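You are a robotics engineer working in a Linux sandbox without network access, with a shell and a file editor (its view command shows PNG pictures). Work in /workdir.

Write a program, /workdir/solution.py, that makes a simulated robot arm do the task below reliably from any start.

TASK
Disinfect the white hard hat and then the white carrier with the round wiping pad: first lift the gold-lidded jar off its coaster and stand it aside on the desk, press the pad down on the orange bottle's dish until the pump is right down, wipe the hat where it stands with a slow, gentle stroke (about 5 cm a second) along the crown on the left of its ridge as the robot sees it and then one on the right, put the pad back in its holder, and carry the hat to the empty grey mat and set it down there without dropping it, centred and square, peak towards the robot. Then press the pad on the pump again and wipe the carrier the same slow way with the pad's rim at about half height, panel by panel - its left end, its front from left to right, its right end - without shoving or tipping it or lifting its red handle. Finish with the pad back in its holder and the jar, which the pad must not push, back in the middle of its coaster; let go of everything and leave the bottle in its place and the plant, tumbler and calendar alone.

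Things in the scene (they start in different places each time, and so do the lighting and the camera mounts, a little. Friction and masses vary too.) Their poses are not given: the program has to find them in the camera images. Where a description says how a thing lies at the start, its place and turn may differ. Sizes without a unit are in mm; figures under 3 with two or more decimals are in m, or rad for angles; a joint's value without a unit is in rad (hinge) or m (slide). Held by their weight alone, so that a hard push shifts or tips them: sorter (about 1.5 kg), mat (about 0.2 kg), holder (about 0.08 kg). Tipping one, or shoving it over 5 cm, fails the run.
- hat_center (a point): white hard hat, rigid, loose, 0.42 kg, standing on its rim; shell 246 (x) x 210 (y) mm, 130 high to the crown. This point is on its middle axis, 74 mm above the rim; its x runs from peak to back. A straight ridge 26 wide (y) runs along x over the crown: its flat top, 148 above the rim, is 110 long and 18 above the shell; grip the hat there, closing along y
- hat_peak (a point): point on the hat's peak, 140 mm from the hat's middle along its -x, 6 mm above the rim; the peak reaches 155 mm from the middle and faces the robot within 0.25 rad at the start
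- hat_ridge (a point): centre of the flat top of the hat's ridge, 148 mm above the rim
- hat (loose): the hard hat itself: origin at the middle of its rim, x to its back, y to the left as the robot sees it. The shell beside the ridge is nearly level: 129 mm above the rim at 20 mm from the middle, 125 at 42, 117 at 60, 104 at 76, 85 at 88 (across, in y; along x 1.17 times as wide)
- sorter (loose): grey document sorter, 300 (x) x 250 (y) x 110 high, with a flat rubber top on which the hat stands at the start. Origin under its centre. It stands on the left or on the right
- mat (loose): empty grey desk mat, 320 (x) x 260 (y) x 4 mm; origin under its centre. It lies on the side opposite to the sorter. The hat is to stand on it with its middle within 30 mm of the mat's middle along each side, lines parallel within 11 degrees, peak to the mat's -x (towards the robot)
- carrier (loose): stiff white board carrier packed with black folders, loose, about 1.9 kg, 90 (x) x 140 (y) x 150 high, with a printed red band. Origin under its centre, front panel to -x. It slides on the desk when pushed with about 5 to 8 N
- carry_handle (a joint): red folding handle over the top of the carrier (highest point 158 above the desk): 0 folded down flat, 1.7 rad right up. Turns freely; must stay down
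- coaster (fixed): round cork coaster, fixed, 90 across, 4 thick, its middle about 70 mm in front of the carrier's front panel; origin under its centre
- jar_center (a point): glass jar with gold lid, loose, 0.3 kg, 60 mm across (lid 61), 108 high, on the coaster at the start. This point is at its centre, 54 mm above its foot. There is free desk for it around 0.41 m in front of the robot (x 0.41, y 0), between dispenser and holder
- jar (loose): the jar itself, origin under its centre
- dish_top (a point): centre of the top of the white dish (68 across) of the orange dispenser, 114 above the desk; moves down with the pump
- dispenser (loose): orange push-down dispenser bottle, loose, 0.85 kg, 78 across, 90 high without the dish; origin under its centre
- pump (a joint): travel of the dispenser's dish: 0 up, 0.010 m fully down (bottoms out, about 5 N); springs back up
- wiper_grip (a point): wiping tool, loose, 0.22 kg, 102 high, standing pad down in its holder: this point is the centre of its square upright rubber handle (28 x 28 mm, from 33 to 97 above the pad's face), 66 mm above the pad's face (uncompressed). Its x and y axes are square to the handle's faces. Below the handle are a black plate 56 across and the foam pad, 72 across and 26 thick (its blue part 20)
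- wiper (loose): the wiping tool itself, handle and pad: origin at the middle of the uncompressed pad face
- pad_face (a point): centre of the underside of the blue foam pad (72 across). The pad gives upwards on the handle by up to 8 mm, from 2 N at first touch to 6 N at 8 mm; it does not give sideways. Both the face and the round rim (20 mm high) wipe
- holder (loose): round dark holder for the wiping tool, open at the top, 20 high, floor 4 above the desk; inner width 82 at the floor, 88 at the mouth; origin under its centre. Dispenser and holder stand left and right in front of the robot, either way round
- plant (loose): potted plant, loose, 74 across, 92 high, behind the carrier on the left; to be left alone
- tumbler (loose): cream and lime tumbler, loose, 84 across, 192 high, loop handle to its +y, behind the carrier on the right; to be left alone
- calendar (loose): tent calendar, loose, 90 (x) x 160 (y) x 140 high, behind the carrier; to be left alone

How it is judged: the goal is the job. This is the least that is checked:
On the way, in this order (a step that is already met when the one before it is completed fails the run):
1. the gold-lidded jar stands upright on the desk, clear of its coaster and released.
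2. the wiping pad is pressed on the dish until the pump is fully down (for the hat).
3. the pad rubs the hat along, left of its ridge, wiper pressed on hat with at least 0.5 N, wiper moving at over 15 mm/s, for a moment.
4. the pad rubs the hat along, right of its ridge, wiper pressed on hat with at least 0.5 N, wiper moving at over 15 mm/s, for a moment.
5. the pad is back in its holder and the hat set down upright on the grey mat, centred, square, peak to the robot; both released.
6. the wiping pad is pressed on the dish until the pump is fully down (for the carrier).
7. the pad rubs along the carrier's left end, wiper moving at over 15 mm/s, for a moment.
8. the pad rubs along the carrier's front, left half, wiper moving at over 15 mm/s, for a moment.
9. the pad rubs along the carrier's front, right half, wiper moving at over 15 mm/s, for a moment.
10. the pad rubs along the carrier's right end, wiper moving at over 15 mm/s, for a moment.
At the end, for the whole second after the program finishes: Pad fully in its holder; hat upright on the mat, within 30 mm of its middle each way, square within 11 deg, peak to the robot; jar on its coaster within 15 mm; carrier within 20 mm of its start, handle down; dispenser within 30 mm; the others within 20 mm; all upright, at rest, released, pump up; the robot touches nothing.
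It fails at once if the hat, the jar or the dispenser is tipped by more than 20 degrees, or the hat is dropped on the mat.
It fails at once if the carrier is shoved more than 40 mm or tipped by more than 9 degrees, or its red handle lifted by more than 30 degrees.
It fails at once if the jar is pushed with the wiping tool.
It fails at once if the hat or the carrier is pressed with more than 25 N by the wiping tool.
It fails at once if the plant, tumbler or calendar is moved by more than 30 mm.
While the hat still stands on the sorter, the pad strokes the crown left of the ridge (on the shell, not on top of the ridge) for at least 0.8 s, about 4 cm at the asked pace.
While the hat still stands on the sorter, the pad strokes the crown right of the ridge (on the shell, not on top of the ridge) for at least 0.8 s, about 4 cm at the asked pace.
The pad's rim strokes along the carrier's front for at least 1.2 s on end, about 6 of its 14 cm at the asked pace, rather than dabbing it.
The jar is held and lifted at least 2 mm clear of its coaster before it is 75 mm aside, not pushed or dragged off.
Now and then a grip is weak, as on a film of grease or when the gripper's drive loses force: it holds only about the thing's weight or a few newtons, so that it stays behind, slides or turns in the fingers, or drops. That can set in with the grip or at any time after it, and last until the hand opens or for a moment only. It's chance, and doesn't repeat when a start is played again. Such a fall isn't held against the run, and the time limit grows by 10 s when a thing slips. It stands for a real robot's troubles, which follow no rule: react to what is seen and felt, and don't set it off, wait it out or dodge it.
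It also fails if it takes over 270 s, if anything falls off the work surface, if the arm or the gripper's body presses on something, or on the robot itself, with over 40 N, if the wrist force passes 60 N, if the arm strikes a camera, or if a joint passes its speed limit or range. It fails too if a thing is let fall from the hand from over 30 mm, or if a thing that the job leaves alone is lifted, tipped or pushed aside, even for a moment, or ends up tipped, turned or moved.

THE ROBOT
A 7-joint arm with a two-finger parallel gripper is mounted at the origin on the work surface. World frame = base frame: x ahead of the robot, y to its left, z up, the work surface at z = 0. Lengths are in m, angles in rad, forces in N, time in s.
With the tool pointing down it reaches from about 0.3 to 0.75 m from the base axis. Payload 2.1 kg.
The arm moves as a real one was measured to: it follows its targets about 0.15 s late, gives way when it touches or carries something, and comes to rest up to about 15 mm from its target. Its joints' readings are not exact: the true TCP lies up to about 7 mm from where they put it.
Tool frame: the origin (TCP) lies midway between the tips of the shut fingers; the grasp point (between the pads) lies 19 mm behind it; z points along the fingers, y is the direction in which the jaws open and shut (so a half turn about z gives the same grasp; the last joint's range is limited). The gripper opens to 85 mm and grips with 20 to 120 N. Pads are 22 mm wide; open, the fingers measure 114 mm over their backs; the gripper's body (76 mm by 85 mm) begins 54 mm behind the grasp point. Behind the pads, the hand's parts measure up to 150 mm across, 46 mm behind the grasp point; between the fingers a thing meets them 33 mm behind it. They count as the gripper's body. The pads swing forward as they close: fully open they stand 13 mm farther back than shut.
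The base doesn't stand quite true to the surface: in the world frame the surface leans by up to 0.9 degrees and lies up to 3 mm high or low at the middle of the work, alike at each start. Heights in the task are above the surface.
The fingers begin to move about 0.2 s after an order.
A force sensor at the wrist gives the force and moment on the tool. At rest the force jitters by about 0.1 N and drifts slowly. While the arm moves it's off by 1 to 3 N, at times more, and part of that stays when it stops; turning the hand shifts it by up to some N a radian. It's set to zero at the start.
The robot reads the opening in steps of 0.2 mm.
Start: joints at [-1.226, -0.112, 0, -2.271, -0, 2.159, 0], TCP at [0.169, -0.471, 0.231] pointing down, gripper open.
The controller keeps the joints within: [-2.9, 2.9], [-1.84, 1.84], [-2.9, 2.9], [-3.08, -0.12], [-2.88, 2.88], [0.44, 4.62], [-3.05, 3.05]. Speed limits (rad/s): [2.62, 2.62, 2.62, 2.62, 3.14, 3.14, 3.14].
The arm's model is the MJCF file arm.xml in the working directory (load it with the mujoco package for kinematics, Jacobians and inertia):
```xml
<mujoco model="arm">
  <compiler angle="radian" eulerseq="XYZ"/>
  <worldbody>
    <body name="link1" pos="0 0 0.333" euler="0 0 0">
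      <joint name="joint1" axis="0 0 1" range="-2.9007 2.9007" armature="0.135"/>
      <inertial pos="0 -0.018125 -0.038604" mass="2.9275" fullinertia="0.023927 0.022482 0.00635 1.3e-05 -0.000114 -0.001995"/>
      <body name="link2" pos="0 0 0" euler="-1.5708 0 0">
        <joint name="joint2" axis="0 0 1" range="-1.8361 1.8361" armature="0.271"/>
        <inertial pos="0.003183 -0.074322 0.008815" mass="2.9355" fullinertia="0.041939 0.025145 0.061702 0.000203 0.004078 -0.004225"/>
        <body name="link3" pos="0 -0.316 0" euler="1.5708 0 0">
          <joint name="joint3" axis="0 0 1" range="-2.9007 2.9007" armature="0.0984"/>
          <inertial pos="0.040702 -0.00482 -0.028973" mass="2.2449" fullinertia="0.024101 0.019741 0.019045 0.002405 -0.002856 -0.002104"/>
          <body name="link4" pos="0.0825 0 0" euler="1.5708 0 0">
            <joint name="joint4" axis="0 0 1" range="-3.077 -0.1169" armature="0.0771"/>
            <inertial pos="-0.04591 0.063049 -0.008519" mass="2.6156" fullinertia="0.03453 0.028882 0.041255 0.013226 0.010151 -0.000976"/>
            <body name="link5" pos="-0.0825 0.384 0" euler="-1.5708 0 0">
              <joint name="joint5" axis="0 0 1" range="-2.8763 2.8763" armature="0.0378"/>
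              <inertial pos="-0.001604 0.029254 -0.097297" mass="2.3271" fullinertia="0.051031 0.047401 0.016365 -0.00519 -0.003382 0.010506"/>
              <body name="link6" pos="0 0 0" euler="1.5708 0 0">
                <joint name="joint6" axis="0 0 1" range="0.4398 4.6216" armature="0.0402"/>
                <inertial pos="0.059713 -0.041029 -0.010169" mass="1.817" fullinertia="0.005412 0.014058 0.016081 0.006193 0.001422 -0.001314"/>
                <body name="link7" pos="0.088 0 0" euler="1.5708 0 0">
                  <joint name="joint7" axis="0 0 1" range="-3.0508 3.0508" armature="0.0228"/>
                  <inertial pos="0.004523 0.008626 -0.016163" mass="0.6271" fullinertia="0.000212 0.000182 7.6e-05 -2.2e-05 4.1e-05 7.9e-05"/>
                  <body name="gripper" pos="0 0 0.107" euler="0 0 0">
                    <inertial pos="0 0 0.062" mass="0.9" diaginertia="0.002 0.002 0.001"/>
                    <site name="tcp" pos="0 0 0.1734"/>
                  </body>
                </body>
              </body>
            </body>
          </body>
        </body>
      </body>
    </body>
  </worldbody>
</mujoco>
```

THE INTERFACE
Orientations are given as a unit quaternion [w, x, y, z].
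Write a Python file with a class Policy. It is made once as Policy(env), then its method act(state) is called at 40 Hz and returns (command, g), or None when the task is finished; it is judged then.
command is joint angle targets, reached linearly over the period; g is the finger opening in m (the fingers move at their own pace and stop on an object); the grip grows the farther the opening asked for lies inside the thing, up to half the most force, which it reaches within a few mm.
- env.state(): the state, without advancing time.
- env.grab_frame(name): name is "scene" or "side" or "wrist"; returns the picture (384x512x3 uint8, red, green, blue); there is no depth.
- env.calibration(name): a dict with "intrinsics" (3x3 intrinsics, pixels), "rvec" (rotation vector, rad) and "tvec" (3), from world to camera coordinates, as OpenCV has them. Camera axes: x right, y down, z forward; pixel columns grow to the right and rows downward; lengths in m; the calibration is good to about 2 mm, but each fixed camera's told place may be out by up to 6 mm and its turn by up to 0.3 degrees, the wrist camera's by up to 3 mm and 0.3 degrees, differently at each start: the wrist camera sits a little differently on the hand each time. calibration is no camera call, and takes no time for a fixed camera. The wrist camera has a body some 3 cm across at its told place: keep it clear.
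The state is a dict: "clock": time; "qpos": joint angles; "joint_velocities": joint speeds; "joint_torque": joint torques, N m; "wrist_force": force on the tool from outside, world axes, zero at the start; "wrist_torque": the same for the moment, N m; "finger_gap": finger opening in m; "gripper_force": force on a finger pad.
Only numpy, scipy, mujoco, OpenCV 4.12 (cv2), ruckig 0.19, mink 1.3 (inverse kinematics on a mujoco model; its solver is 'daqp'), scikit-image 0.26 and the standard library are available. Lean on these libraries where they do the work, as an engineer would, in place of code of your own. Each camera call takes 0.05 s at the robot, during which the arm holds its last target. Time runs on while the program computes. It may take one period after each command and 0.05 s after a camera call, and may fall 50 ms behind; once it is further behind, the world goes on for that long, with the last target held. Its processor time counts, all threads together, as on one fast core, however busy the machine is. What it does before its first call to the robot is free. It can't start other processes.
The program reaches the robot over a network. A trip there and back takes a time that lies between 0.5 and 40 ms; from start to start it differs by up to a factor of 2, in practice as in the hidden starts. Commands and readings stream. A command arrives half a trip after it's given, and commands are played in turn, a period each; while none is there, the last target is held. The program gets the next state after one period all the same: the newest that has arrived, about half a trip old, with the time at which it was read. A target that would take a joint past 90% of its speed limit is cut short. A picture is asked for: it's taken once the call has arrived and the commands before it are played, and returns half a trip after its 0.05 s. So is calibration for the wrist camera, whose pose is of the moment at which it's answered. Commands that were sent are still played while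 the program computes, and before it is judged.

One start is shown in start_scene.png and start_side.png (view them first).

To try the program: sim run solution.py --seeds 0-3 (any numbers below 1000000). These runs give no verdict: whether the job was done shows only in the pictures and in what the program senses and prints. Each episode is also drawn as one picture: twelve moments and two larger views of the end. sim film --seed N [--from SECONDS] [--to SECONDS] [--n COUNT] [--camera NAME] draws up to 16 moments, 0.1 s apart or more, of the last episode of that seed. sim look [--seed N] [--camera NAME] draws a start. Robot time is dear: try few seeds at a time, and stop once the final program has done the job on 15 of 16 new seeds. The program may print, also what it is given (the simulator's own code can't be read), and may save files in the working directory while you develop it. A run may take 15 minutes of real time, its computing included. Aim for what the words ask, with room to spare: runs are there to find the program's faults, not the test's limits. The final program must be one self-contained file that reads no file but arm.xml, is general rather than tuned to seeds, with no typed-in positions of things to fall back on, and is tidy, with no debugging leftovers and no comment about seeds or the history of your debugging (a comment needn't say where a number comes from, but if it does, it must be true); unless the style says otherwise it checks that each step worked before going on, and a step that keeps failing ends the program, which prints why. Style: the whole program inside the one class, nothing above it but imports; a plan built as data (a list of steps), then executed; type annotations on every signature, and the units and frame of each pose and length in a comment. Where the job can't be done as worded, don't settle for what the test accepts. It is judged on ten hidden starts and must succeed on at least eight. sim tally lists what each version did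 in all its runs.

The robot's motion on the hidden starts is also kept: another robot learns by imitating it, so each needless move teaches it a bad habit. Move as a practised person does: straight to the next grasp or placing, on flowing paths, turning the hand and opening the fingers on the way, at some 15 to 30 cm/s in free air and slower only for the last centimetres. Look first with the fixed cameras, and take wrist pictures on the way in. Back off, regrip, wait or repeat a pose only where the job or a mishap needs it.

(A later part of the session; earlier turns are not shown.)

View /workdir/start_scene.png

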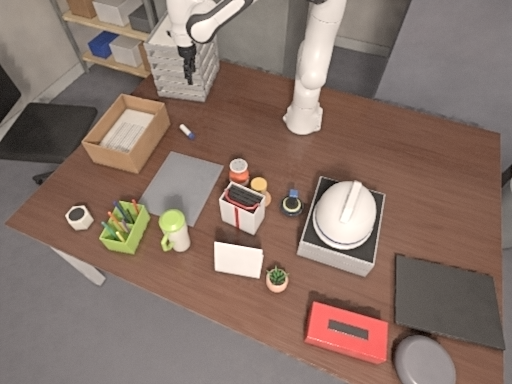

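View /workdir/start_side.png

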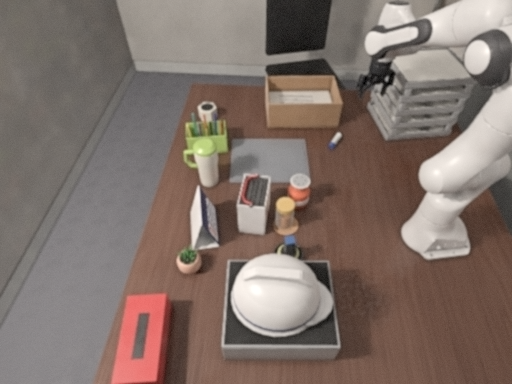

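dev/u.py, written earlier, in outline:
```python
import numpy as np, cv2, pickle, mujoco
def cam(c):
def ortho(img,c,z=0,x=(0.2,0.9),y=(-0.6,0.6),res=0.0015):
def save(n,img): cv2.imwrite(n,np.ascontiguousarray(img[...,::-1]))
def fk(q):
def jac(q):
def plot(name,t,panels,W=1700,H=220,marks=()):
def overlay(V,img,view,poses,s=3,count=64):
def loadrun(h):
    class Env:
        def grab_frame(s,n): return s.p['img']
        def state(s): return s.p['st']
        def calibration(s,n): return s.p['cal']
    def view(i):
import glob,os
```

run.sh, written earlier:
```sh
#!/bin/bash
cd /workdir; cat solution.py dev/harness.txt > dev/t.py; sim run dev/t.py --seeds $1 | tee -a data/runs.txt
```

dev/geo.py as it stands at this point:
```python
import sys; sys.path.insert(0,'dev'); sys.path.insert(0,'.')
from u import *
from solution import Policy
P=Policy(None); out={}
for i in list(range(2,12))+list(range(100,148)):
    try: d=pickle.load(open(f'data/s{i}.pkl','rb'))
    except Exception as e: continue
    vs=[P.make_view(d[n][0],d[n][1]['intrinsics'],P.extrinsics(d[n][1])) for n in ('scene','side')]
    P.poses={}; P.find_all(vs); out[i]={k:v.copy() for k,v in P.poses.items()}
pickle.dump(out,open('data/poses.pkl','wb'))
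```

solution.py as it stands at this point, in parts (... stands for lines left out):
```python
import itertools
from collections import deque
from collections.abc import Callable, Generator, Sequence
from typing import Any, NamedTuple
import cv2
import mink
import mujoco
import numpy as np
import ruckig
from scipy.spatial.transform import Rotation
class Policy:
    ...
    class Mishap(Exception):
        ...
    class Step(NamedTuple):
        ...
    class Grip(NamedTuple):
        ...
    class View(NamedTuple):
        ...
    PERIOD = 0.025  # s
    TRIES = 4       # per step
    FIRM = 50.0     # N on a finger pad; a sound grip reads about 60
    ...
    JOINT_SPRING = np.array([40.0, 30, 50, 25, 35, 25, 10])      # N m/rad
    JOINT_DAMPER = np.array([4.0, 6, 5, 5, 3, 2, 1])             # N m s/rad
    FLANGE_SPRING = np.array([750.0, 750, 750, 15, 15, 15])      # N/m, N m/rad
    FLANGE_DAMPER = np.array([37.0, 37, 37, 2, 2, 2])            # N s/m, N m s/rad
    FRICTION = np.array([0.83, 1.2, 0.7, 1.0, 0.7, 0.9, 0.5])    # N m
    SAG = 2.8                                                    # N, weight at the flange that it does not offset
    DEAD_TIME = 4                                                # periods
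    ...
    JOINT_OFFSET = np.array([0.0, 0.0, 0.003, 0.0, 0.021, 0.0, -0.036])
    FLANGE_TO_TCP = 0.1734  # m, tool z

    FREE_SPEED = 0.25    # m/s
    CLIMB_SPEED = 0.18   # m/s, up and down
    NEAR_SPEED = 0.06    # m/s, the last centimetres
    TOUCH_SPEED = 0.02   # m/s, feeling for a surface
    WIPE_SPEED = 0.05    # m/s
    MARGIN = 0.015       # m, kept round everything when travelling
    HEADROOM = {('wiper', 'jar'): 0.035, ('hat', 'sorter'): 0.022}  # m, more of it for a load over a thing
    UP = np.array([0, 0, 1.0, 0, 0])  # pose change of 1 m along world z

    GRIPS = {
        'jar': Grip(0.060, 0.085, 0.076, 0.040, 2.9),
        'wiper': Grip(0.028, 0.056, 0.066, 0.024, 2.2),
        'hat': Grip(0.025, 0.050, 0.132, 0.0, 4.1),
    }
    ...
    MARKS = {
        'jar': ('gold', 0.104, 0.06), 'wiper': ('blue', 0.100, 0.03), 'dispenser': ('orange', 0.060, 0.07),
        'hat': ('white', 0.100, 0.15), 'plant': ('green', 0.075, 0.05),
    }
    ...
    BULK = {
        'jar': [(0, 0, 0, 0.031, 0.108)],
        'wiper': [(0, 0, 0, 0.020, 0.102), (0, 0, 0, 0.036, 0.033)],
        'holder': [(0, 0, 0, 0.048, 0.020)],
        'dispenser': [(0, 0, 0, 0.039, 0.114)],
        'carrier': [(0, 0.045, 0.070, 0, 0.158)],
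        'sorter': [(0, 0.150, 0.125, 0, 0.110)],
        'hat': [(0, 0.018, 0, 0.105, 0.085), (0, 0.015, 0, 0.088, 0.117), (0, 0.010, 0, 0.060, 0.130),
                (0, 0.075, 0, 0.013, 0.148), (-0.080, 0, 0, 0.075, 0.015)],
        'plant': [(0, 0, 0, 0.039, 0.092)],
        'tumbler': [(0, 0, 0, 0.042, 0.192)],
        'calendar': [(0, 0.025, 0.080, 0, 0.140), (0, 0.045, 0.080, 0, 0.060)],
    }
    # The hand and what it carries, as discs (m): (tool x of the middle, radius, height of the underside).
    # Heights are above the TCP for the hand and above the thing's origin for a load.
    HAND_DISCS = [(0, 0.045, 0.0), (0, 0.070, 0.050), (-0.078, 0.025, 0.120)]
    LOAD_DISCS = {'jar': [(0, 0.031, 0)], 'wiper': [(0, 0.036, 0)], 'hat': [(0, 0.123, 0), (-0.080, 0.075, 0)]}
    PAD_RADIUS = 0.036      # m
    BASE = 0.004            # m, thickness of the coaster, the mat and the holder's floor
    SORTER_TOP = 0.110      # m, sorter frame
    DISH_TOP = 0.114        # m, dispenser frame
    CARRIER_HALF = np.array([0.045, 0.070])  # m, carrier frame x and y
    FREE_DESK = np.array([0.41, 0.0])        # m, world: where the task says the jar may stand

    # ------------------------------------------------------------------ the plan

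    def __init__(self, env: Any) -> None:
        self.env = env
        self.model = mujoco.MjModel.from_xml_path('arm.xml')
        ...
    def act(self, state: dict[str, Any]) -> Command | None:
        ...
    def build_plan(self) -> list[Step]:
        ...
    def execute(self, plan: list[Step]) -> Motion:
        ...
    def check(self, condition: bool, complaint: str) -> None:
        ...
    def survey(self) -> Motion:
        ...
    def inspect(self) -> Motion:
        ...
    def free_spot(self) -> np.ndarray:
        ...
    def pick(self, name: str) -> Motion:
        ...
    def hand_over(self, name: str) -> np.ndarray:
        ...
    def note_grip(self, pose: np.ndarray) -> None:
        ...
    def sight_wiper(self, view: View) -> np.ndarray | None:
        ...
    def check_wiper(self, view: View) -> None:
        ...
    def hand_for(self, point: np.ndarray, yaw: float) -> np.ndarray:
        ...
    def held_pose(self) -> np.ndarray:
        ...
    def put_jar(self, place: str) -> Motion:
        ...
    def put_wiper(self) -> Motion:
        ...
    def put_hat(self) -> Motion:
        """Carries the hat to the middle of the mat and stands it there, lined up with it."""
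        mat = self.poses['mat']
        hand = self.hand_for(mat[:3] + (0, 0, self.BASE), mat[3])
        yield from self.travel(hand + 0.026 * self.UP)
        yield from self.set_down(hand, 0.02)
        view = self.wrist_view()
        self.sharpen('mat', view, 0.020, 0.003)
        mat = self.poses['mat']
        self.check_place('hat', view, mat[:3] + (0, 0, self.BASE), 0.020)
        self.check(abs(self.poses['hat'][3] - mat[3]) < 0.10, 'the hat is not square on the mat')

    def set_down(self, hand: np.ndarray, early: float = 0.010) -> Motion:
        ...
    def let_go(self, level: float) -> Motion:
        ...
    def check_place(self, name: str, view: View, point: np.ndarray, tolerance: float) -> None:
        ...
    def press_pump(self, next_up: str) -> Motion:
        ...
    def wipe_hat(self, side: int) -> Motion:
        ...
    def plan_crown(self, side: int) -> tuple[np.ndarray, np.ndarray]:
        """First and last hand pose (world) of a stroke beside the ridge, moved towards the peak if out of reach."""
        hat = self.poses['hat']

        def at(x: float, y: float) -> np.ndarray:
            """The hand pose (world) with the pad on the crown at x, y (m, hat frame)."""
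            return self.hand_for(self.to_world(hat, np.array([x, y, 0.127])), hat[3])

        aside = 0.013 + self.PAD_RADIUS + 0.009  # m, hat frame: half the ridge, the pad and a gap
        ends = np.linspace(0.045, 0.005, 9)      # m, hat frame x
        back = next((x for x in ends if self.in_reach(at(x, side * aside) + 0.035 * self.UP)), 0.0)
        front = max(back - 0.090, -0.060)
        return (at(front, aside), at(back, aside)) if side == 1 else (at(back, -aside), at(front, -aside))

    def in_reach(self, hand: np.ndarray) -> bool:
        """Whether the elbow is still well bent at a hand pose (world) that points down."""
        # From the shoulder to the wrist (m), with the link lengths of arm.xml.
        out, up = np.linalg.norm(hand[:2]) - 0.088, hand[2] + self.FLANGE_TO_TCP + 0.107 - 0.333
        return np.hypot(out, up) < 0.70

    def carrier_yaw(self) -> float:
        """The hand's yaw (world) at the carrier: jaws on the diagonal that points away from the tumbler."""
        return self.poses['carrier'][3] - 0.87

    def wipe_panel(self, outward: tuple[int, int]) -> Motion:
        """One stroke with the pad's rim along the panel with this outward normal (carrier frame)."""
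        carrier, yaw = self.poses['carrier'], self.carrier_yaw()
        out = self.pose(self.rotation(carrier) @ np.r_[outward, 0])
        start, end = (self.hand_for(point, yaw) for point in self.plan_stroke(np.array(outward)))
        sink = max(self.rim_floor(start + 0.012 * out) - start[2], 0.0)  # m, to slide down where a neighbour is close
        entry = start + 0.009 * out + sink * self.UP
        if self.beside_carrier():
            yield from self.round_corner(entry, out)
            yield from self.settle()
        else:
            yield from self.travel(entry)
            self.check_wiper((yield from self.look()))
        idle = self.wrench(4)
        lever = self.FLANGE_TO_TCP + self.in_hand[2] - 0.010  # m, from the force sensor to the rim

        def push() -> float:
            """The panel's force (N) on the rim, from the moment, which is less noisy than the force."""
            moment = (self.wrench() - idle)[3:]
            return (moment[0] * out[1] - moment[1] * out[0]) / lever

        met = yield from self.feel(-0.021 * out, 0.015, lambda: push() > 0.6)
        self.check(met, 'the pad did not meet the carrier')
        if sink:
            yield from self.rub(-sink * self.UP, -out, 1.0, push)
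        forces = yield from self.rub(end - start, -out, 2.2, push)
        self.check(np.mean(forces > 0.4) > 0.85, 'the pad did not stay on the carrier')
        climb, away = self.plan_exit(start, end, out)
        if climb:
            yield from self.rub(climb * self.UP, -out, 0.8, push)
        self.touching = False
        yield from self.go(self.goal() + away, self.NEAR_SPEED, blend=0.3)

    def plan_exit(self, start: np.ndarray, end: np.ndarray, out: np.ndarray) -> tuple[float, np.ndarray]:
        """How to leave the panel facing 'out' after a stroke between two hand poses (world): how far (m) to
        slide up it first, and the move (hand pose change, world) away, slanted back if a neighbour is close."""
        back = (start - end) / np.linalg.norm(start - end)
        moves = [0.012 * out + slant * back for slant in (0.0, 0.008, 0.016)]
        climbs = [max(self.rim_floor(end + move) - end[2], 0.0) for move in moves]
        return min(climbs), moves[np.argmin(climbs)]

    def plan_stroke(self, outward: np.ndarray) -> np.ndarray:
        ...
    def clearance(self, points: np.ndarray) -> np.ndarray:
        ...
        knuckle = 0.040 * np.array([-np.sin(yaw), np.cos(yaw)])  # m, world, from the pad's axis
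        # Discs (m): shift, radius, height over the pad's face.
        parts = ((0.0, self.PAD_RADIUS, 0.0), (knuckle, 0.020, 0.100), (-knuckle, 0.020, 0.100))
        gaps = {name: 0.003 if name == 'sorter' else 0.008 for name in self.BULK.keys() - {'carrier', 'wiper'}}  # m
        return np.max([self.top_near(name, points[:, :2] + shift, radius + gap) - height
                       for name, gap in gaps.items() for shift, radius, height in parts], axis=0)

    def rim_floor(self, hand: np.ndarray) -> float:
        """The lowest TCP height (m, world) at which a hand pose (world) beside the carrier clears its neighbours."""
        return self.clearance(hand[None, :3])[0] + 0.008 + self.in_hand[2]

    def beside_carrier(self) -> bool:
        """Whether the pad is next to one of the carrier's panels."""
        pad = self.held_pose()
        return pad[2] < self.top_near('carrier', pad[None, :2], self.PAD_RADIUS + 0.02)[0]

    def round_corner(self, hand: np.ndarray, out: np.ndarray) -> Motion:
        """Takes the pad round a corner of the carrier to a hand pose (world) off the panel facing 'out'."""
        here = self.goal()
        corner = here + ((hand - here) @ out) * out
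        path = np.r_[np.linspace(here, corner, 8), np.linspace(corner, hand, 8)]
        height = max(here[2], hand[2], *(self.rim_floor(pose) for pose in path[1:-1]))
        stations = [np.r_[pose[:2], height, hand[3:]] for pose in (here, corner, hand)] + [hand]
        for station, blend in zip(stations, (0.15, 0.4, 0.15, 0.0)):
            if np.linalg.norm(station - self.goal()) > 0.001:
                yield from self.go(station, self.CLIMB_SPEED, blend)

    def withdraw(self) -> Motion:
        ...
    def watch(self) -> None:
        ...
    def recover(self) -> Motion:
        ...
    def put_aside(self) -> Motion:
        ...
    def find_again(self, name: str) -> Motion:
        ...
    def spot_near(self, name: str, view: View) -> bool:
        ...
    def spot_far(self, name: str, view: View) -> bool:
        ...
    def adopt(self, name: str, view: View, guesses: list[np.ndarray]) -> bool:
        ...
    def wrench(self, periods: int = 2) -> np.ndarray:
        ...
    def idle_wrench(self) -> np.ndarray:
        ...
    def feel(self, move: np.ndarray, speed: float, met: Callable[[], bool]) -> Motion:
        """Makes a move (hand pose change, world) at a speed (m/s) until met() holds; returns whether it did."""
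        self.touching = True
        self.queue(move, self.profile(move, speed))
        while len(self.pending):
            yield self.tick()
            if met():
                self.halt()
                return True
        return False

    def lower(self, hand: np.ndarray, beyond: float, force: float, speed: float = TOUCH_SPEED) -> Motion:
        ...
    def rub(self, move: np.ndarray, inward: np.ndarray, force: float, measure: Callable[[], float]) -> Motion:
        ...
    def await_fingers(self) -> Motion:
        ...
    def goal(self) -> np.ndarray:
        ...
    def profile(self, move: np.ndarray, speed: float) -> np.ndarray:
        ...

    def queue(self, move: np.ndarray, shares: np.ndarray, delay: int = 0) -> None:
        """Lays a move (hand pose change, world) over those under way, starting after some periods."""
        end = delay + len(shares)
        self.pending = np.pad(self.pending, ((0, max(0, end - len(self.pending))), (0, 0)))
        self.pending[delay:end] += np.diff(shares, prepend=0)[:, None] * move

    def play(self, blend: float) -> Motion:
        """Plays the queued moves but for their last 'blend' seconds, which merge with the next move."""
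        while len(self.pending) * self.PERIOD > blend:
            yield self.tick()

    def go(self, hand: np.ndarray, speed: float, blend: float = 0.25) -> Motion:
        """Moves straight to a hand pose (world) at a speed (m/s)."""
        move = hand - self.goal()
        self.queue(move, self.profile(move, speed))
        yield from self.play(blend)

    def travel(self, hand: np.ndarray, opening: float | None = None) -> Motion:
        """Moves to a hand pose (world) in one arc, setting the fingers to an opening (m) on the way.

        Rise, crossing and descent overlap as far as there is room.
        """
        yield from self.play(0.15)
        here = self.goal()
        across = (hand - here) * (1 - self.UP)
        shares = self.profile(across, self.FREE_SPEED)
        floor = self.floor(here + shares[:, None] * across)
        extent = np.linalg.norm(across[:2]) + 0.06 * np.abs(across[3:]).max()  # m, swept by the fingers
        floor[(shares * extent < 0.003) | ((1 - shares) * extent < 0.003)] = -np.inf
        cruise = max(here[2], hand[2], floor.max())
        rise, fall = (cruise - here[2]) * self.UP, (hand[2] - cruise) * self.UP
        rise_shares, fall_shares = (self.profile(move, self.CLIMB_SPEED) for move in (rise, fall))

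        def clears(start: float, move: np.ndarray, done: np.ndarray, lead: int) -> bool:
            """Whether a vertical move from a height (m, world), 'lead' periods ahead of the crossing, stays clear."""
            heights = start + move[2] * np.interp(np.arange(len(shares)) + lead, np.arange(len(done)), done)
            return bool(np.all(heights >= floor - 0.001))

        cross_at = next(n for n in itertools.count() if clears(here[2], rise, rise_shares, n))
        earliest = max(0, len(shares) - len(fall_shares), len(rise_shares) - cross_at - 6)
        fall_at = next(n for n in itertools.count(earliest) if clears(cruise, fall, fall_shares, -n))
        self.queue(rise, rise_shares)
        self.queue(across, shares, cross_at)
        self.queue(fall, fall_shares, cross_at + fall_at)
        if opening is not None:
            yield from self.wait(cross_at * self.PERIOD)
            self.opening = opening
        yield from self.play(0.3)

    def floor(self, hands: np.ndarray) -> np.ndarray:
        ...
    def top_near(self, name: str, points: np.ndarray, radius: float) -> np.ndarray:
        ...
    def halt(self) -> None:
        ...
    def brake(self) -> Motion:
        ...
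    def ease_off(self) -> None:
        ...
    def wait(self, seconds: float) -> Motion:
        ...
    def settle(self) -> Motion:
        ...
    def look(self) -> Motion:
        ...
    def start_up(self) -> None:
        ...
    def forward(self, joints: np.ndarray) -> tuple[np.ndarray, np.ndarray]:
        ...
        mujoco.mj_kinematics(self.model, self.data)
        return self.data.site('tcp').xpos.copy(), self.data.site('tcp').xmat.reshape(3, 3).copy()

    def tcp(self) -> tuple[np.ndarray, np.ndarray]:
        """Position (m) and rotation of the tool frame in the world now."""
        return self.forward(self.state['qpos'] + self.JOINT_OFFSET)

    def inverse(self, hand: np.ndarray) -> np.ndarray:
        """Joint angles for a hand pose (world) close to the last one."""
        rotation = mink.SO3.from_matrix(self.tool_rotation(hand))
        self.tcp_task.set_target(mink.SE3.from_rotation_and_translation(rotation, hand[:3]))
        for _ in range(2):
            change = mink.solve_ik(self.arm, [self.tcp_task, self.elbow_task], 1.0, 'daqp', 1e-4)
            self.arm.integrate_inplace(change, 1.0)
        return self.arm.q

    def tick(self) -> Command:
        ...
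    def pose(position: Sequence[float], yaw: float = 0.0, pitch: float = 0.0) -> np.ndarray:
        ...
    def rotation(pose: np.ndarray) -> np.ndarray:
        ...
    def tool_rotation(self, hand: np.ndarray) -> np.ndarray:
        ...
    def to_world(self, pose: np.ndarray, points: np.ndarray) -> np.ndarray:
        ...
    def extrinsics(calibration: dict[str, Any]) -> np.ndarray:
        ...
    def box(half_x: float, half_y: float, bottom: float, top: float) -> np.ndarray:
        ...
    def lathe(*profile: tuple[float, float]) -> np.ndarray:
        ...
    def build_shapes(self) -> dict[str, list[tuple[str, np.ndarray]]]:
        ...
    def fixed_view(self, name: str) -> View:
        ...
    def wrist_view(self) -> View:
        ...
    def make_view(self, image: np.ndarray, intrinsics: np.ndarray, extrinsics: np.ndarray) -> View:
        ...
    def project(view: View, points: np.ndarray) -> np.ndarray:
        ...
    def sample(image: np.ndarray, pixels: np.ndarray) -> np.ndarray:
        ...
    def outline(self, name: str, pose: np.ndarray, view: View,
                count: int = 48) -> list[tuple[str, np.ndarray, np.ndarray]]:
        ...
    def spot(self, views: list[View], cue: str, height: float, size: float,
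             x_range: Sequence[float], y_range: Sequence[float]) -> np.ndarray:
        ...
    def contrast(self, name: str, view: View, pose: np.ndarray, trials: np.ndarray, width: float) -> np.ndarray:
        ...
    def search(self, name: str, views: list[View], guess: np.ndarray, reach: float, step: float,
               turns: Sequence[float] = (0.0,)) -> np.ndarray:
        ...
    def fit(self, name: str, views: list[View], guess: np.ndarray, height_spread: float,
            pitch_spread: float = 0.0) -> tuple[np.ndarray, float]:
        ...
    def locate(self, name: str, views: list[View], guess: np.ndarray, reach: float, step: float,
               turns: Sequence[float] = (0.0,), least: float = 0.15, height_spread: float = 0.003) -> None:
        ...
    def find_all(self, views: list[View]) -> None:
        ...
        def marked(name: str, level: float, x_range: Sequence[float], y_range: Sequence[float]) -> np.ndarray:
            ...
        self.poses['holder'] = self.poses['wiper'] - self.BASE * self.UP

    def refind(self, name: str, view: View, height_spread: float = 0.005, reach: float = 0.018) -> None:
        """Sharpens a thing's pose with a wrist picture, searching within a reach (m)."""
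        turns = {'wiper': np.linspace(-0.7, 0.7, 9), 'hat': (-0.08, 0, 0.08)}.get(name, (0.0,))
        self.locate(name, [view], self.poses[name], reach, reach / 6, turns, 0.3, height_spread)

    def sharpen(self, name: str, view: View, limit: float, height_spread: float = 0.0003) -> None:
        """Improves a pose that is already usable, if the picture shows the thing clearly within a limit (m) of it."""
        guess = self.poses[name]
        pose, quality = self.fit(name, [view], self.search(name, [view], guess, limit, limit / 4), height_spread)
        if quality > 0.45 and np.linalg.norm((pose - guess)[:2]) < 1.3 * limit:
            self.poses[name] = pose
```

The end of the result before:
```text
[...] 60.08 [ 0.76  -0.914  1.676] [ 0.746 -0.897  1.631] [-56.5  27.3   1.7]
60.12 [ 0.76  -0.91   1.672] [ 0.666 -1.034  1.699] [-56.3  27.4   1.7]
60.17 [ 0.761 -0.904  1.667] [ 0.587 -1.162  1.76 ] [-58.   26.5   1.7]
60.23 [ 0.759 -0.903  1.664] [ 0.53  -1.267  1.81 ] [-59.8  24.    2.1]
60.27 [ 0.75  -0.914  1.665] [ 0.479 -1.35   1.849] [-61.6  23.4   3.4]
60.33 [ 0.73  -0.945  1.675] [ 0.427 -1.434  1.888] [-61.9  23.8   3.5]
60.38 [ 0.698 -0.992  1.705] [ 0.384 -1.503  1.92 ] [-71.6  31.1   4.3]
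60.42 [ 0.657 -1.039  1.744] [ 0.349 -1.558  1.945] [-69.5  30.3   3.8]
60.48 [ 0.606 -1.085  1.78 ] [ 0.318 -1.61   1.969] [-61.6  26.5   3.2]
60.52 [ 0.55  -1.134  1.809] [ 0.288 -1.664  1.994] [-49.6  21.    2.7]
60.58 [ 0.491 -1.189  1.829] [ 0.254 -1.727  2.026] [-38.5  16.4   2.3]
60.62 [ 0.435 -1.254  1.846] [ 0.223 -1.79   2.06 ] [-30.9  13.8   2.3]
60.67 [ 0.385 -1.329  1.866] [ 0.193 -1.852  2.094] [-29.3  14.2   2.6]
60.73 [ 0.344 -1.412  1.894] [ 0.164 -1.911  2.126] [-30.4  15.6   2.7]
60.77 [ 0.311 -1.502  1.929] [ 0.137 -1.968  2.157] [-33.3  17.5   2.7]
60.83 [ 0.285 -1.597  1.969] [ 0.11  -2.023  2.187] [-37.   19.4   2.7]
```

```bash
cd /workdir && python - <<'E'
import sys; sys.path.insert(0,'dev'); sys.path.insert(0,'.')
from u import *
from solution import Policy
for f in sorted(glob.glob('data/r_*.pkl'),key=os.path.getmtime)[-14:]:
    d=rd(f); L=d['log']; t=np.array([l[0]['clock'] for l in L]); q=np.array([l[0]['qpos'] for l in L]); c=np.array([l[1][0] for l in L])
    le=c[:-3]-q[3:]; l0=c-q; print(f[7:11],abs(le).max(0).round(2),abs(l0).max(0).round(2),t[abs(l0[:,3]).argmax()].round(1))
d=rd('4368_17636'); L=d['log']; t=np.array([l[0]['clock'] for l in L]); q=np.array([l[0]['qpos'] for l in L]); c=np.array([l[1][0] for l in L])
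for i in range(2366,2400,1): print(t[i].round(2),fk(c[i])[0],fk(q[i])[0],(c[i]-q[i])[[1,3,5]],((c[i]-c[i-1])*40)[[1,3,5]])
ps=d['pics'][-1]['poses']; P=Policy(None); print((ps['tumbler']-ps['carrier'])[:3]@P.rotation(ps['carrier']),ps['carrier'])
E
```

```text
6379 [0.09 0.17 0.03 0.26 0.04 0.14 0.27] [0.13 0.22 0.03 0.33 0.04 0.19 0.4 ] 21.9
5930 [0.09 0.19 0.03 0.29 0.04 0.14 0.2 ] [0.13 0.25 0.03 0.37 0.04 0.18 0.28] 60.3
3414 [0.09 0.14 0.03 0.2  0.04 0.14 0.22] [0.14 0.18 0.03 0.28 0.04 0.18 0.32] 46.6
9521 [0.09 0.16 0.03 0.27 0.04 0.14 0.16] [0.13 0.21 0.03 0.36 0.04 0.17 0.23] 48.4
8033 [0.09 0.15 0.03 0.24 0.04 0.14 0.16] [0.13 0.19 0.03 0.32 0.04 0.18 0.23] 45.8
3831 [0.09 0.15 0.03 0.25 0.04 0.13 0.23] [0.13 0.19 0.03 0.33 0.04 0.17 0.33] 19.9
7768 [0.08 0.16 0.03 0.22 0.04 0.13 0.24] [0.13 0.2  0.03 0.28 0.04 0.17 0.35] 58.6
2790 [0.09 0.18 0.03 0.26 0.04 0.13 0.18] [0.13 0.22 0.03 0.33 0.04 0.16 0.25] 62.8
3831 [0.08 0.15 0.03 0.25 0.04 0.13 0.12] [0.13 0.19 0.03 0.32 0.04 0.17 0.17] 28.4
7912 [0.09 0.18 0.03 0.27 0.04 0.14 0.22] [0.13 0.23 0.03 0.35 0.04 0.19 0.32] 83.7
0620 [0.09 0.18 0.03 0.27 0.04 0.14 0.15] [0.13 0.23 0.03 0.34 0.04 0.18 0.22] 59.3
2457 [0.09 0.15 0.03 0.23 0.04 0.14 0.13] [0.14 0.18 0.03 0.29 0.04 0.19 0.18] 29.1
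4368 [0.08 0.25 0.03 0.45 0.04 0.18 0.16] [0.12 0.31 0.03 0.54 0.04 0.23 0.24] 60.6
6407 [0.09 0.21 0.03 0.34 0.04 0.17 0.18] [0.13 0.26 0.03 0.45 0.04 0.21 0.26] 53.6
60.02 [ 0.73  -0.196  0.278] [ 0.73  -0.197  0.267] [ 0.026  0.075 -0.058] [ 0.07   0.189 -0.133]
60.05 [ 0.728 -0.196  0.28 ] [ 0.73  -0.198  0.267] [ 0.016  0.06  -0.056] [-0.382 -0.519  0.086]
60.08 [ 0.723 -0.195  0.282] [ 0.73  -0.198  0.268] [-0.013  0.017 -0.045] [-1.15  -1.671  0.406]
60.1 [ 0.716 -0.193  0.283] [ 0.73  -0.197  0.268] [-0.055 -0.053 -0.02 ] [-1.652 -2.724  0.916]
60.12 [ 0.714 -0.193  0.282] [ 0.73  -0.197  0.269] [-0.094 -0.124  0.027] [-1.547 -2.752  1.805]
60.15 [ 0.709 -0.191  0.282] [ 0.73  -0.197  0.27 ] [-0.132 -0.192  0.063] [-1.516 -2.603  1.321]
60.18 [ 0.702 -0.19   0.284] [ 0.73  -0.196  0.271] [-0.173 -0.258  0.093] [-1.636 -2.508  1.109]
60.2 [ 0.696 -0.188  0.282] [ 0.73  -0.196  0.272] [-0.205 -0.316  0.122] [-1.282 -2.292  1.072]
60.22 [ 0.691 -0.187  0.279] [ 0.73  -0.196  0.273] [-0.228 -0.363  0.146] [-1.011 -1.905  0.938]
60.25 [ 0.686 -0.186  0.279] [ 0.73  -0.195  0.274] [-0.251 -0.402  0.166] [-1.03  -1.696  0.803]
60.28 [ 0.68  -0.185  0.279] [ 0.728 -0.195  0.274] [-0.271 -0.436  0.185] [-1.022 -1.65   0.766]
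60.3 [ 0.675 -0.183  0.278] [ 0.727 -0.195  0.275] [-0.288 -0.465  0.201] [-1.034 -1.68   0.78 ]
60.32 [ 0.669 -0.182  0.278] [ 0.725 -0.194  0.275] [-0.303 -0.489  0.213] [-1.048 -1.684  0.772]
60.35 [ 0.663 -0.181  0.277] [ 0.724 -0.194  0.277] [-0.312 -0.504  0.218] [-0.945 -1.51   0.701]
60.38 [ 0.659 -0.18   0.277] [ 0.724 -0.194  0.28 ] [-0.314 -0.511  0.216] [-0.764 -1.224  0.584]
60.4 [ 0.654 -0.179  0.277] [ 0.724 -0.194  0.284] [-0.312 -0.516  0.209] [-0.724 -1.135  0.517]
60.42 [ 0.65  -0.179  0.276] [ 0.725 -0.195  0.291] [-0.308 -0.519  0.201] [-0.69  -1.077  0.473]
60.45 [ 0.645 -0.178  0.275] [ 0.726 -0.195  0.3  ] [-0.3   -0.522  0.194] [-0.638 -1.056  0.479]
60.48 [ 0.641 -0.177  0.274] [ 0.726 -0.196  0.31 ] [-0.288 -0.525  0.189] [-0.586 -1.013  0.471]
60.5 [ 0.637 -0.177  0.272] [ 0.725 -0.196  0.32 ] [-0.274 -0.526  0.185] [-0.554 -0.994  0.473]
60.52 [ 0.632 -0.176  0.27 ] [ 0.722 -0.196  0.331] [-0.262 -0.53   0.186] [-0.655 -1.166  0.546]
60.55 [ 0.626 -0.175  0.267] [ 0.719 -0.196  0.34 ] [-0.25  -0.535  0.19 ] [-0.684 -1.252  0.608]
60.58 [ 0.621 -0.174  0.264] [ 0.715 -0.196  0.349] [-0.237 -0.538  0.197] [-0.657 -1.272  0.656]
60.6 [ 0.616 -0.173  0.261] [ 0.71  -0.195  0.355] [-0.224 -0.539  0.205] [-0.641 -1.269  0.673]
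60.62 [ 0.61  -0.172  0.257] [ 0.704 -0.194  0.358] [-0.212 -0.537  0.214] [-0.626 -1.256  0.678]
60.65 [ 0.605 -0.17   0.253] [ 0.697 -0.193  0.359] [-0.202 -0.532  0.222] [-0.598 -1.25   0.697]
60.68 [ 0.599 -0.169  0.25 ] [ 0.69  -0.191  0.358] [-0.193 -0.523  0.228] [-0.595 -1.219  0.671]
60.7 [ 0.594 -0.168  0.246] [ 0.684 -0.19   0.354] [-0.185 -0.512  0.231] [-0.584 -1.194  0.654]
60.72 [ 0.588 -0.167  0.242] [ 0.677 -0.189  0.347] [-0.18  -0.499  0.233] [-0.567 -1.174  0.644]
60.75 [ 0.582 -0.166  0.239] [ 0.67  -0.187  0.339] [-0.176 -0.483  0.231] [-0.554 -1.153  0.629]
60.78 [ 0.577 -0.165  0.235] [ 0.662 -0.185  0.328] [-0.174 -0.466  0.228] [-0.546 -1.131  0.61 ]
60.8 [ 0.571 -0.164  0.232] [ 0.654 -0.184  0.316] [-0.174 -0.447  0.224] [-0.543 -1.109  0.585]
60.82 [ 0.565 -0.163  0.228] [ 0.646 -0.182  0.302] [-0.175 -0.427  0.218] [-0.521 -1.095  0.585]
60.85 [ 0.56  -0.162  0.224] [ 0.637 -0.179  0.288] [-0.176 -0.405  0.213] [-0.481 -1.089  0.608]
[ 0.056 -0.194  0.   ] [ 0.694 -0.072  0.002 -0.009 -0.   ]
```

```bash
cd /workdir && python - <<'E'
s=open('solution.py').read()
def rep(a,b):
    global s
    assert s.count(a)==1,(s.count(a),a)
    s=s.replace(a,b)
rep("""    WIPE_SPEED = 0.05    # m/s
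""","""    WIPE_SPEED = 0.05    # m/s
    ELBOW_SPEED = 1.0    # rad/s; much faster, and the controller cuts the elbow's target short
""")
a=s.index("    def in_reach("); b=s.index("    def carrier_yaw(")
s=s[:a]+s[b:]
rep("""        back = next((x for x in ends if self.in_reach(at(x, side * aside) + 0.035 * self.UP)), 0.0)
""","""        back = next((x for x in ends if self.elbow_bend(at(x, side * aside) + 0.035 * self.UP) > 0.47), 0.0)
""")
rep("""    def inverse(self, hand""",'''    def elbow_bend(self, hands: np.ndarray) -> np.ndarray:
        """How far (rad) the elbow is from straight at hand poses (world) that point down."""
        upper, fore = np.hypot(0.316, 0.0825), np.hypot(0.384, 0.0825)  # m, from arm.xml like the offsets below
        out = np.linalg.norm(hands[..., :2], axis=-1) - 0.088           # m, from the shoulder to the wrist
        up = hands[..., 2] + self.FLANGE_TO_TCP + 0.107 - 0.333         # m, the same
        return np.arccos(np.clip((out ** 2 + up ** 2 - upper ** 2 - fore ** 2) / (2 * upper * fore), -1, 1))

    def inverse(self, hand''')
rep("""        self.queue(fall, fall_shares, cross_at + fall_at)
""","""        self.queue(fall, fall_shares, cross_at + fall_at)
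        self.spare_elbow()
""")
rep("""        self.queue(move, self.profile(move, speed))
        yield from self.play(blend)
""","""        self.queue(move, self.profile(move, speed))
        self.spare_elbow()
        yield from self.play(blend)
""")
rep("""    def play(self, blend""",'''    def spare_elbow(self) -> None:
        """Slows the queued moves down where the arm is so far out that its elbow would have to hurry."""
        path = np.cumsum(np.vstack([self.target, self.pending]), axis=0)
        periods = np.maximum(np.abs(np.diff(self.elbow_bend(path))) / (self.ELBOW_SPEED * self.PERIOD), 1.0)
        times = np.r_[0, np.cumsum(periods)]
        ticks = np.arange(np.ceil(times[-1]) + 1)
        self.pending = np.diff([np.interp(ticks, times, column) for column in path.T]).T

    def play(self, blend''')
rep("""        moves = [0.012 * out + slant * back for slant in (0.0, 0.008, 0.016)]
        climbs = [max(self.rim_floor(end + move) - end[2], 0.0) for move in moves]
        return min(climbs), moves[np.argmin(climbs)]
""","""        moves = [gap * out + slant * back for gap in (0.012, 0.006) for slant in (0.0, 0.008, 0.016)]
        climbs = [self.climb_for(end + move) for move in moves]
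        if min(climbs) > self.MOST_CLIMB:
            return 0.0, 0.004 * out + 0.016 * back
        return min(climbs), moves[np.argmin(climbs)]
""")
rep("""        start, end = (self.hand_for(point, yaw) for point in self.plan_stroke(np.array(outward)))
        sink = max(self.rim_floor(start + 0.012 * out) - start[2], 0.0)  # m, to slide down where a neighbour is close
""","""        start, end = (self.hand_for(point, yaw) for point in self.plan_stroke(np.array(outward)))
        sink, start = self.plan_entry(start, end, out)
""")
rep("""    def plan_exit(self""",'''    def plan_entry(self, start: np.ndarray, end: np.ndarray, out: np.ndarray) -> tuple[float, np.ndarray]:
        """How to meet the panel facing 'out' for a stroke between two hand poses (world): how far (m) above the
        stroke, to slide down behind a close neighbour, and the hand pose (world) at which the stroke then begins."""
        for hand in np.linspace(start, end, 12)[:8]:
            sink = self.climb_for(hand + 0.012 * out)
            if sink < self.MOST_CLIMB:
                return sink, hand
        raise self.Mishap('there is no way in for the pad beside the carrier')

    def plan_exit(self''')
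rep('''    def rim_floor(self, hand: np.ndarray) -> float:
        """The lowest TCP height (m, world) at which a hand pose (world) beside the carrier clears its neighbours."""
        return self.clearance(hand[None, :3])[0] + 0.008 + self.in_hand[2]
''','''    def climb_for(self, hand: np.ndarray) -> float:
        """How far (m) a hand pose (world) beside the carrier has to be raised to clear the neighbours."""
        return max(self.clearance(hand[None, :3])[0] + 0.008 + self.in_hand[2] - hand[2], 0.0)
''')
rep("*(self.rim_floor(pose) for pose in path[1:-1]))","*(pose[2] + self.climb_for(pose) for pose in path[1:-1]))")
rep("""    FREE_DESK =""","""    MOST_CLIMB = 0.062                       # m, from half height, that the rim can slide up a panel
    FREE_DESK =""")
rep("""        self.sharpen('mat', view, 0.020, 0.003)
""","""        self.sharpen('mat', view, 0.020, 0.003, least=0.7)
""")
rep('''limit: float, height_spread: float = 0.0003) -> None:
        """Improves a pose that is already usable, if the picture shows the thing clearly within a limit (m) of it."""''','''limit: float, height_spread: float = 0.0003, least: float = 0.45) -> None:
        """Improves a pose that is already usable, if at least a share of the thing's silhouette fits within
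        a limit (m) of it."""''')
rep("if quality > 0.45 and","if quality > least and")
open('solution.py','w').write(s)
E
awk 'length>120{print FNR": "$0}' solution.py
cat > dev/st2.py <<'E'
import sys; sys.path.insert(0,'dev'); sys.path.insert(0,'.')
from u import *
from solution import Policy
P=Policy(None); P.in_hand=np.array([0,0,.066]); S=pickle.load(open('data/poses.pkl','rb'))
for h in ('4368','7912','6407','0620'): S[h]=[p for p in rd(h)['pics'] if 'left end' in p['step']][0]['poses']
def show(i,ps,quiet=False):
    P.poses={k:v.copy() for k,v in ps.items()}; c=P.poses['carrier']
    for k in P.poses: P.poses[k][2]=0
    P.poses['coaster']=P.poses['jar'].copy(); P.poses['jar']=P.pose([.41,0,0]); P.poses['hat']=P.poses['mat'].copy(); o=[]; odd=False
    for w in ((0,1),(-1,0),(0,-1)):
        try:
            out=P.pose(P.rotation(c)@np.r_[w,0]); a,b=(P.hand_for(p,P.carrier_yaw()) for p in P.plan_stroke(np.array(w))); k,a=P.plan_entry(a,b,out); cl,mv=P.plan_exit(a,b,out)
            o.append('%3.0f@%3.0f in%3.0f up%3.0f out%3.0f/%2.0f |'%(np.linalg.norm(a-b)*1e3,(a[2]-.066)*1e3,k*1e3,cl*1e3,mv@out*1e3,np.linalg.norm(mv-(mv@out)*out)*1e3)); odd|=k>0 or cl>0 or np.linalg.norm(mv-.012*out)>0
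        except P.Mishap as e: o.append('NONE '+str(e)); odd=True
    if odd and not quiet: print(i,*o)
    return o
for i,ps in S.items(): show(i,ps)
P.target=P.pose([.733,-.188,.274]); mv=P.pose([-.29,.05,0]); P.queue(mv,P.profile(mv,.25)); n=len(P.pending); g=P.goal(); P.spare_elbow(); print(n,len(P.pending),P.goal()-g,np.diff(P.elbow_bend(P.target+np.cumsum(P.pending,0)))[::3]*40)
E
python dev/st2.py
```

```text
4  62@ 65 in  0 up  0 out 12/ 0 | 132@ 65 in  0 up  0 out 12/ 0 |  82@ 65 in  0 up  0 out 12/16 |
6  82@ 65 in  3 up  0 out 12/ 0 | 132@ 65 in  0 up  0 out 12/ 0 |  57@ 65 in  0 up  0 out 12/ 8 |
7  80@ 65 in 35 up  0 out 12/ 0 | 132@ 65 in  0 up  0 out 12/ 0 |  82@ 65 in  0 up  0 out 12/ 0 |
10  49@ 65 in 35 up  0 out 12/ 0 | 132@ 65 in  0 up  0 out 12/ 0 |  82@ 65 in  0 up  0 out 12/ 8 |
100  82@ 65 in  3 up  0 out 12/ 0 | 132@ 65 in  0 up  0 out 12/ 0 |  82@ 65 in  0 up  0 out 12/ 8 |
101  82@ 65 in  0 up  0 out 12/ 0 | 132@ 65 in  0 up  0 out 12/ 0 |  37@ 65 in  0 up  0 out 12/16 |
104  82@ 65 in  0 up  0 out 12/ 0 | 132@ 65 in  0 up  0 out 12/ 0 |  74@ 65 in  0 up  0 out 12/ 8 |
107  82@ 65 in  0 up  0 out 12/ 0 | 112@ 65 in 57 up  0 out 12/ 0 |  82@ 65 in  0 up  0 out 12/ 0 |
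108  82@ 65 in  0 up  0 out 12/ 8 | 132@ 65 in 57 up  0 out 12/ 0 |  82@ 65 in  0 up  0 out 12/ 0 |
111  41@ 65 in 35 up  0 out 12/ 0 | 132@ 65 in  0 up  0 out 12/ 0 |  82@ 65 in  0 up  0 out 12/ 0 |
114  82@ 65 in  0 up  0 out 12/ 0 | 132@ 65 in  0 up  0 out 12/ 0 |  31@ 65 in  0 up  0 out 12/ 8 |
115  55@ 65 in 35 up  0 out 12/ 0 | 129@ 65 in  0 up  0 out 12/16 |  82@ 65 in  0 up  0 out 12/ 0 |
118  82@ 65 in  3 up  0 out 12/ 0 | 132@ 65 in  0 up  0 out 12/ 0 |  82@ 65 in  0 up  0 out 12/ 0 |
119  82@ 65 in  0 up  0 out 12/ 0 | 132@ 65 in  0 up  0 out 12/ 0 |  33@ 65 in  0 up  0 out 12/16 |
122  53@ 65 in 35 up  0 out 12/ 0 | 132@ 65 in  0 up  0 out 12/ 0 |  82@ 65 in  0 up  0 out 12/ 0 |
124  82@ 65 in  0 up  0 out 12/ 0 | 132@ 65 in  0 up  0 out 12/ 0 |  82@ 65 in  0 up  0 out  6/16 |
125  57@ 65 in 35 up  0 out 12/ 0 | 132@ 65 in  0 up  0 out 12/ 0 |  82@ 65 in  0 up  0 out 12/ 0 |
131  39@ 65 in 35 up  0 out  6/16 | 132@ 65 in  0 up  0 out 12/ 0 |  82@ 65 in  0 up  0 out 12/16 |
133  72@ 65 in 35 up  0 out 12/ 0 | 132@ 65 in  0 up  0 out 12/ 0 |  66@ 65 in  0 up  0 out  6/16 |
134  82@ 65 in  0 up  0 out 12/ 0 | 132@ 65 in  0 up  0 out 12/ 0 |  66@ 65 in  0 up  0 out 12/ 8 |
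135  82@ 65 in  0 up  0 out 12/ 0 | 132@ 65 in  0 up  0 out 12/ 0 |  82@ 65 in  0 up  0 out 12/ 8 |
137  55@ 65 in 35 up  0 out 12/ 0 | 132@ 65 in  0 up  0 out 12/ 0 |  82@ 65 in  0 up  0 out 12/ 0 |
139  82@ 65 in 35 up  0 out 12/ 0 | 132@ 65 in  0 up  0 out 12/ 0 |  82@ 65 in  0 up  0 out 12/ 0 |
141  45@ 65 in 35 up  0 out 12/ 0 | 132@ 65 in  0 up  0 out 12/ 0 |  82@ 65 in  0 up  3 out 12/16 |
142  74@ 65 in 35 up  0 out 12/ 0 | 132@ 65 in  0 up  0 out 12/ 0 |  82@ 65 in  0 up  0 out 12/16 |
143  53@ 65 in  0 up  0 out 12/16 | 132@ 65 in  0 up  0 out 12/ 0 |  82@ 65 in  0 up  0 out 12/ 8 |
147  82@ 65 in 35 up  0 out 12/ 0 | 132@ 65 in  0 up  0 out 12/ 0 |  82@ 65 in  0 up  0 out 12/ 0 |
4368  82@ 65 in  3 up  0 out 12/ 0 | 132@ 65 in  0 up  0 out 12/ 0 |  82@ 65 in  0 up  0 out  6/16 |
7912  23@ 65 in 53 up 53 out 12/16 | 132@ 65 in 57 up  0 out 12/ 0 |  82@ 65 in  0 up  0 out 12/ 0 |
0620  55@ 65 in 35 up  0 out 12/ 0 | 132@ 65 in  0 up  0 out 12/ 0 |  82@ 65 in  0 up  0 out 12/ 0 |
66 75 [-0. -0.  0.  0.  0.] [0.047 0.399 0.965 1.002 1.005 1.001 0.995 0.992 0.994 0.997 1.    1.    1.    1.    0.999 0.962 0.92  0.882 0.848 0.781 0.634 0.438 0.248 0.087 0.009]
```

```bash
cd /workdir && python - <<'E'
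s=open('solution.py').read()
def rep(a,b):
    global s
    assert s.count(a)==1,(s.count(a),a)
    s=s.replace(a,b)
rep("[(0, 0.025, 0.080, 0, 0.140), (0, 0.045, 0.080, 0, 0.060)]","[(0, 0.028, 0.080, 0, 0.140), (0, 0.045, 0.080, 0, 0.055)]")
rep("""        for hand in np.linspace(start, end, 12)[:8]:
            sink = self.climb_for(hand + 0.012 * out)
            if sink < self.MOST_CLIMB:
                return sink, hand
        raise self.Mishap('there is no way in for the pad beside the carrier')
""","""        length = np.linalg.norm(end - start)  # m
        hands = [start + skip / length * (end - start) for skip in np.linspace(0, min(0.25 * length, 0.016), 5)]
        sinks = [self.climb_for(hand + 0.012 * out) for hand in hands]
        self.check(min(sinks) < self.MOST_CLIMB, 'there is no way in for the pad beside the carrier')
        return min(sinks), hands[np.argmin(sinks)]
""")
open('solution.py','w').write(s)
E
sed -i 's/odd|=k>0 or cl>0 or .*$/odd|=k>0 or cl>0 or np.linalg.norm(a-b)<.045/' dev/st2.py; python dev/st2.py
```

```text
101  82@ 65 in  0 up  0 out 12/ 0 | 132@ 65 in  0 up  0 out 12/ 0 |  37@ 65 in  0 up  0 out 12/16 |
111  38@ 65 in  0 up  0 out 12/ 0 | 132@ 65 in  0 up  0 out 12/ 0 |  82@ 65 in  0 up  0 out 12/ 0 |
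114  82@ 65 in  0 up  0 out 12/ 0 | 132@ 65 in  0 up  0 out 12/ 0 |  31@ 65 in  0 up  0 out 12/ 8 |
115  45@ 65 in  0 up  0 out 12/ 0 | 129@ 65 in  0 up  0 out 12/16 |  82@ 65 in  0 up  0 out 12/ 0 |
119  82@ 65 in  0 up  0 out 12/ 0 | 132@ 65 in  0 up  0 out 12/ 0 |  33@ 65 in  0 up  0 out 12/16 |
122  43@ 65 in  0 up  0 out 12/ 0 | 132@ 65 in  0 up  0 out 12/ 0 |  82@ 65 in  0 up  0 out 12/ 0 |
125  43@ 65 in  0 up  0 out 12/ 0 | 132@ 65 in  0 up  0 out 12/ 0 |  82@ 65 in  0 up  0 out 12/ 0 |
131  37@ 65 in  0 up  0 out  6/16 | 132@ 65 in  0 up  0 out 12/ 0 |  82@ 65 in  0 up  0 out 12/ 0 |
141  42@ 65 in  0 up  0 out 12/ 0 | 132@ 65 in  0 up  0 out 12/ 0 |  80@ 65 in  0 up  0 out 12/ 8 |
7912  23@ 65 in 53 up 53 out 12/16 | 128@ 65 in  0 up  0 out 12/ 0 |  82@ 65 in  0 up  0 out 12/ 0 |
0620  55@ 65 in 35 up  0 out 12/ 0 | 132@ 65 in  0 up  0 out 12/ 0 |  82@ 65 in  0 up  0 out 12/ 0 |
66 75 [-0. -0.  0.  0.  0.] [0.047 0.399 0.965 1.002 1.005 1.001 0.995 0.992 0.994 0.997 1.    1.    1.    1.    0.999 0.962 0.92  0.882 0.848 0.781 0.634 0.438 0.248 0.087 0.009]
```

```bash
cd /workdir && cat >> dev/ev.py <<'E'
from solution import Policy
for h in sys.argv[1:]:
    d=rd(h); L=d['log']; t=np.array([l[0]['clock'] for l in L]); q=np.array([l[0]['qpos'] for l in L]); p=np.array([fk(x+Policy.JOINT_OFFSET)[0] for x in q]); tg=np.array([l[2] for l in L]); e=np.linalg.norm(np.r_[[tg[0,:3]]*4,tg[:-4,:3]]-p,axis=1)*1000; c=np.array([l[1][0] for l in L])
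    print(h,'path err',e.max().round(1),'at',t[e.argmax()].round(1),'lead',abs(c-q).max(0)[[1,3,6]].round(2),'vmax',np.linalg.norm(np.gradient(p,t,axis=0),axis=1).max().round(2))
E
dev/run.sh 203 && python dev/ev.py $(grep -o 'log .*' data/runs.txt | tail -1 | cut -c5-)
```

```text
seed 203: ran (68.89 s, 0.13 s of it while the program computed)
  peaks (forces smoothed over 0.04 s; joint_speed as a share of its limit): {'wrist_N': 10.41, 'joint_speed': 0.4}
  printed:
    log 4368_17922
seed 203 drawn, picture: /workdir/pics/film_86_203.png
1 run
4368_17922 67s 1.6s[2.2-4.4] 1.9s[2.3-3.8] 1.7s[1.7-2.5] 2.7s[1.1-2.9] 1.7s[1.7-2.5] weak  [' 0.015', ' 0.015'] 
      {carr: 0.3, disp: 0.1, sort: 0.4, mat: 2.0, cale: 0.9, tumb: 3.5, hold: 1.1} 
      wiper [-0.001 -0.    -0.004] hat [ 0.002 -0.002  0.   ] wiper [-0.001 -0.    -0.004] jar [ 0.     0.001 -0.004]
4368_17922 path err 10.2 at 42.7 lead [0.21 0.33 0.24] vmax 0.32
```

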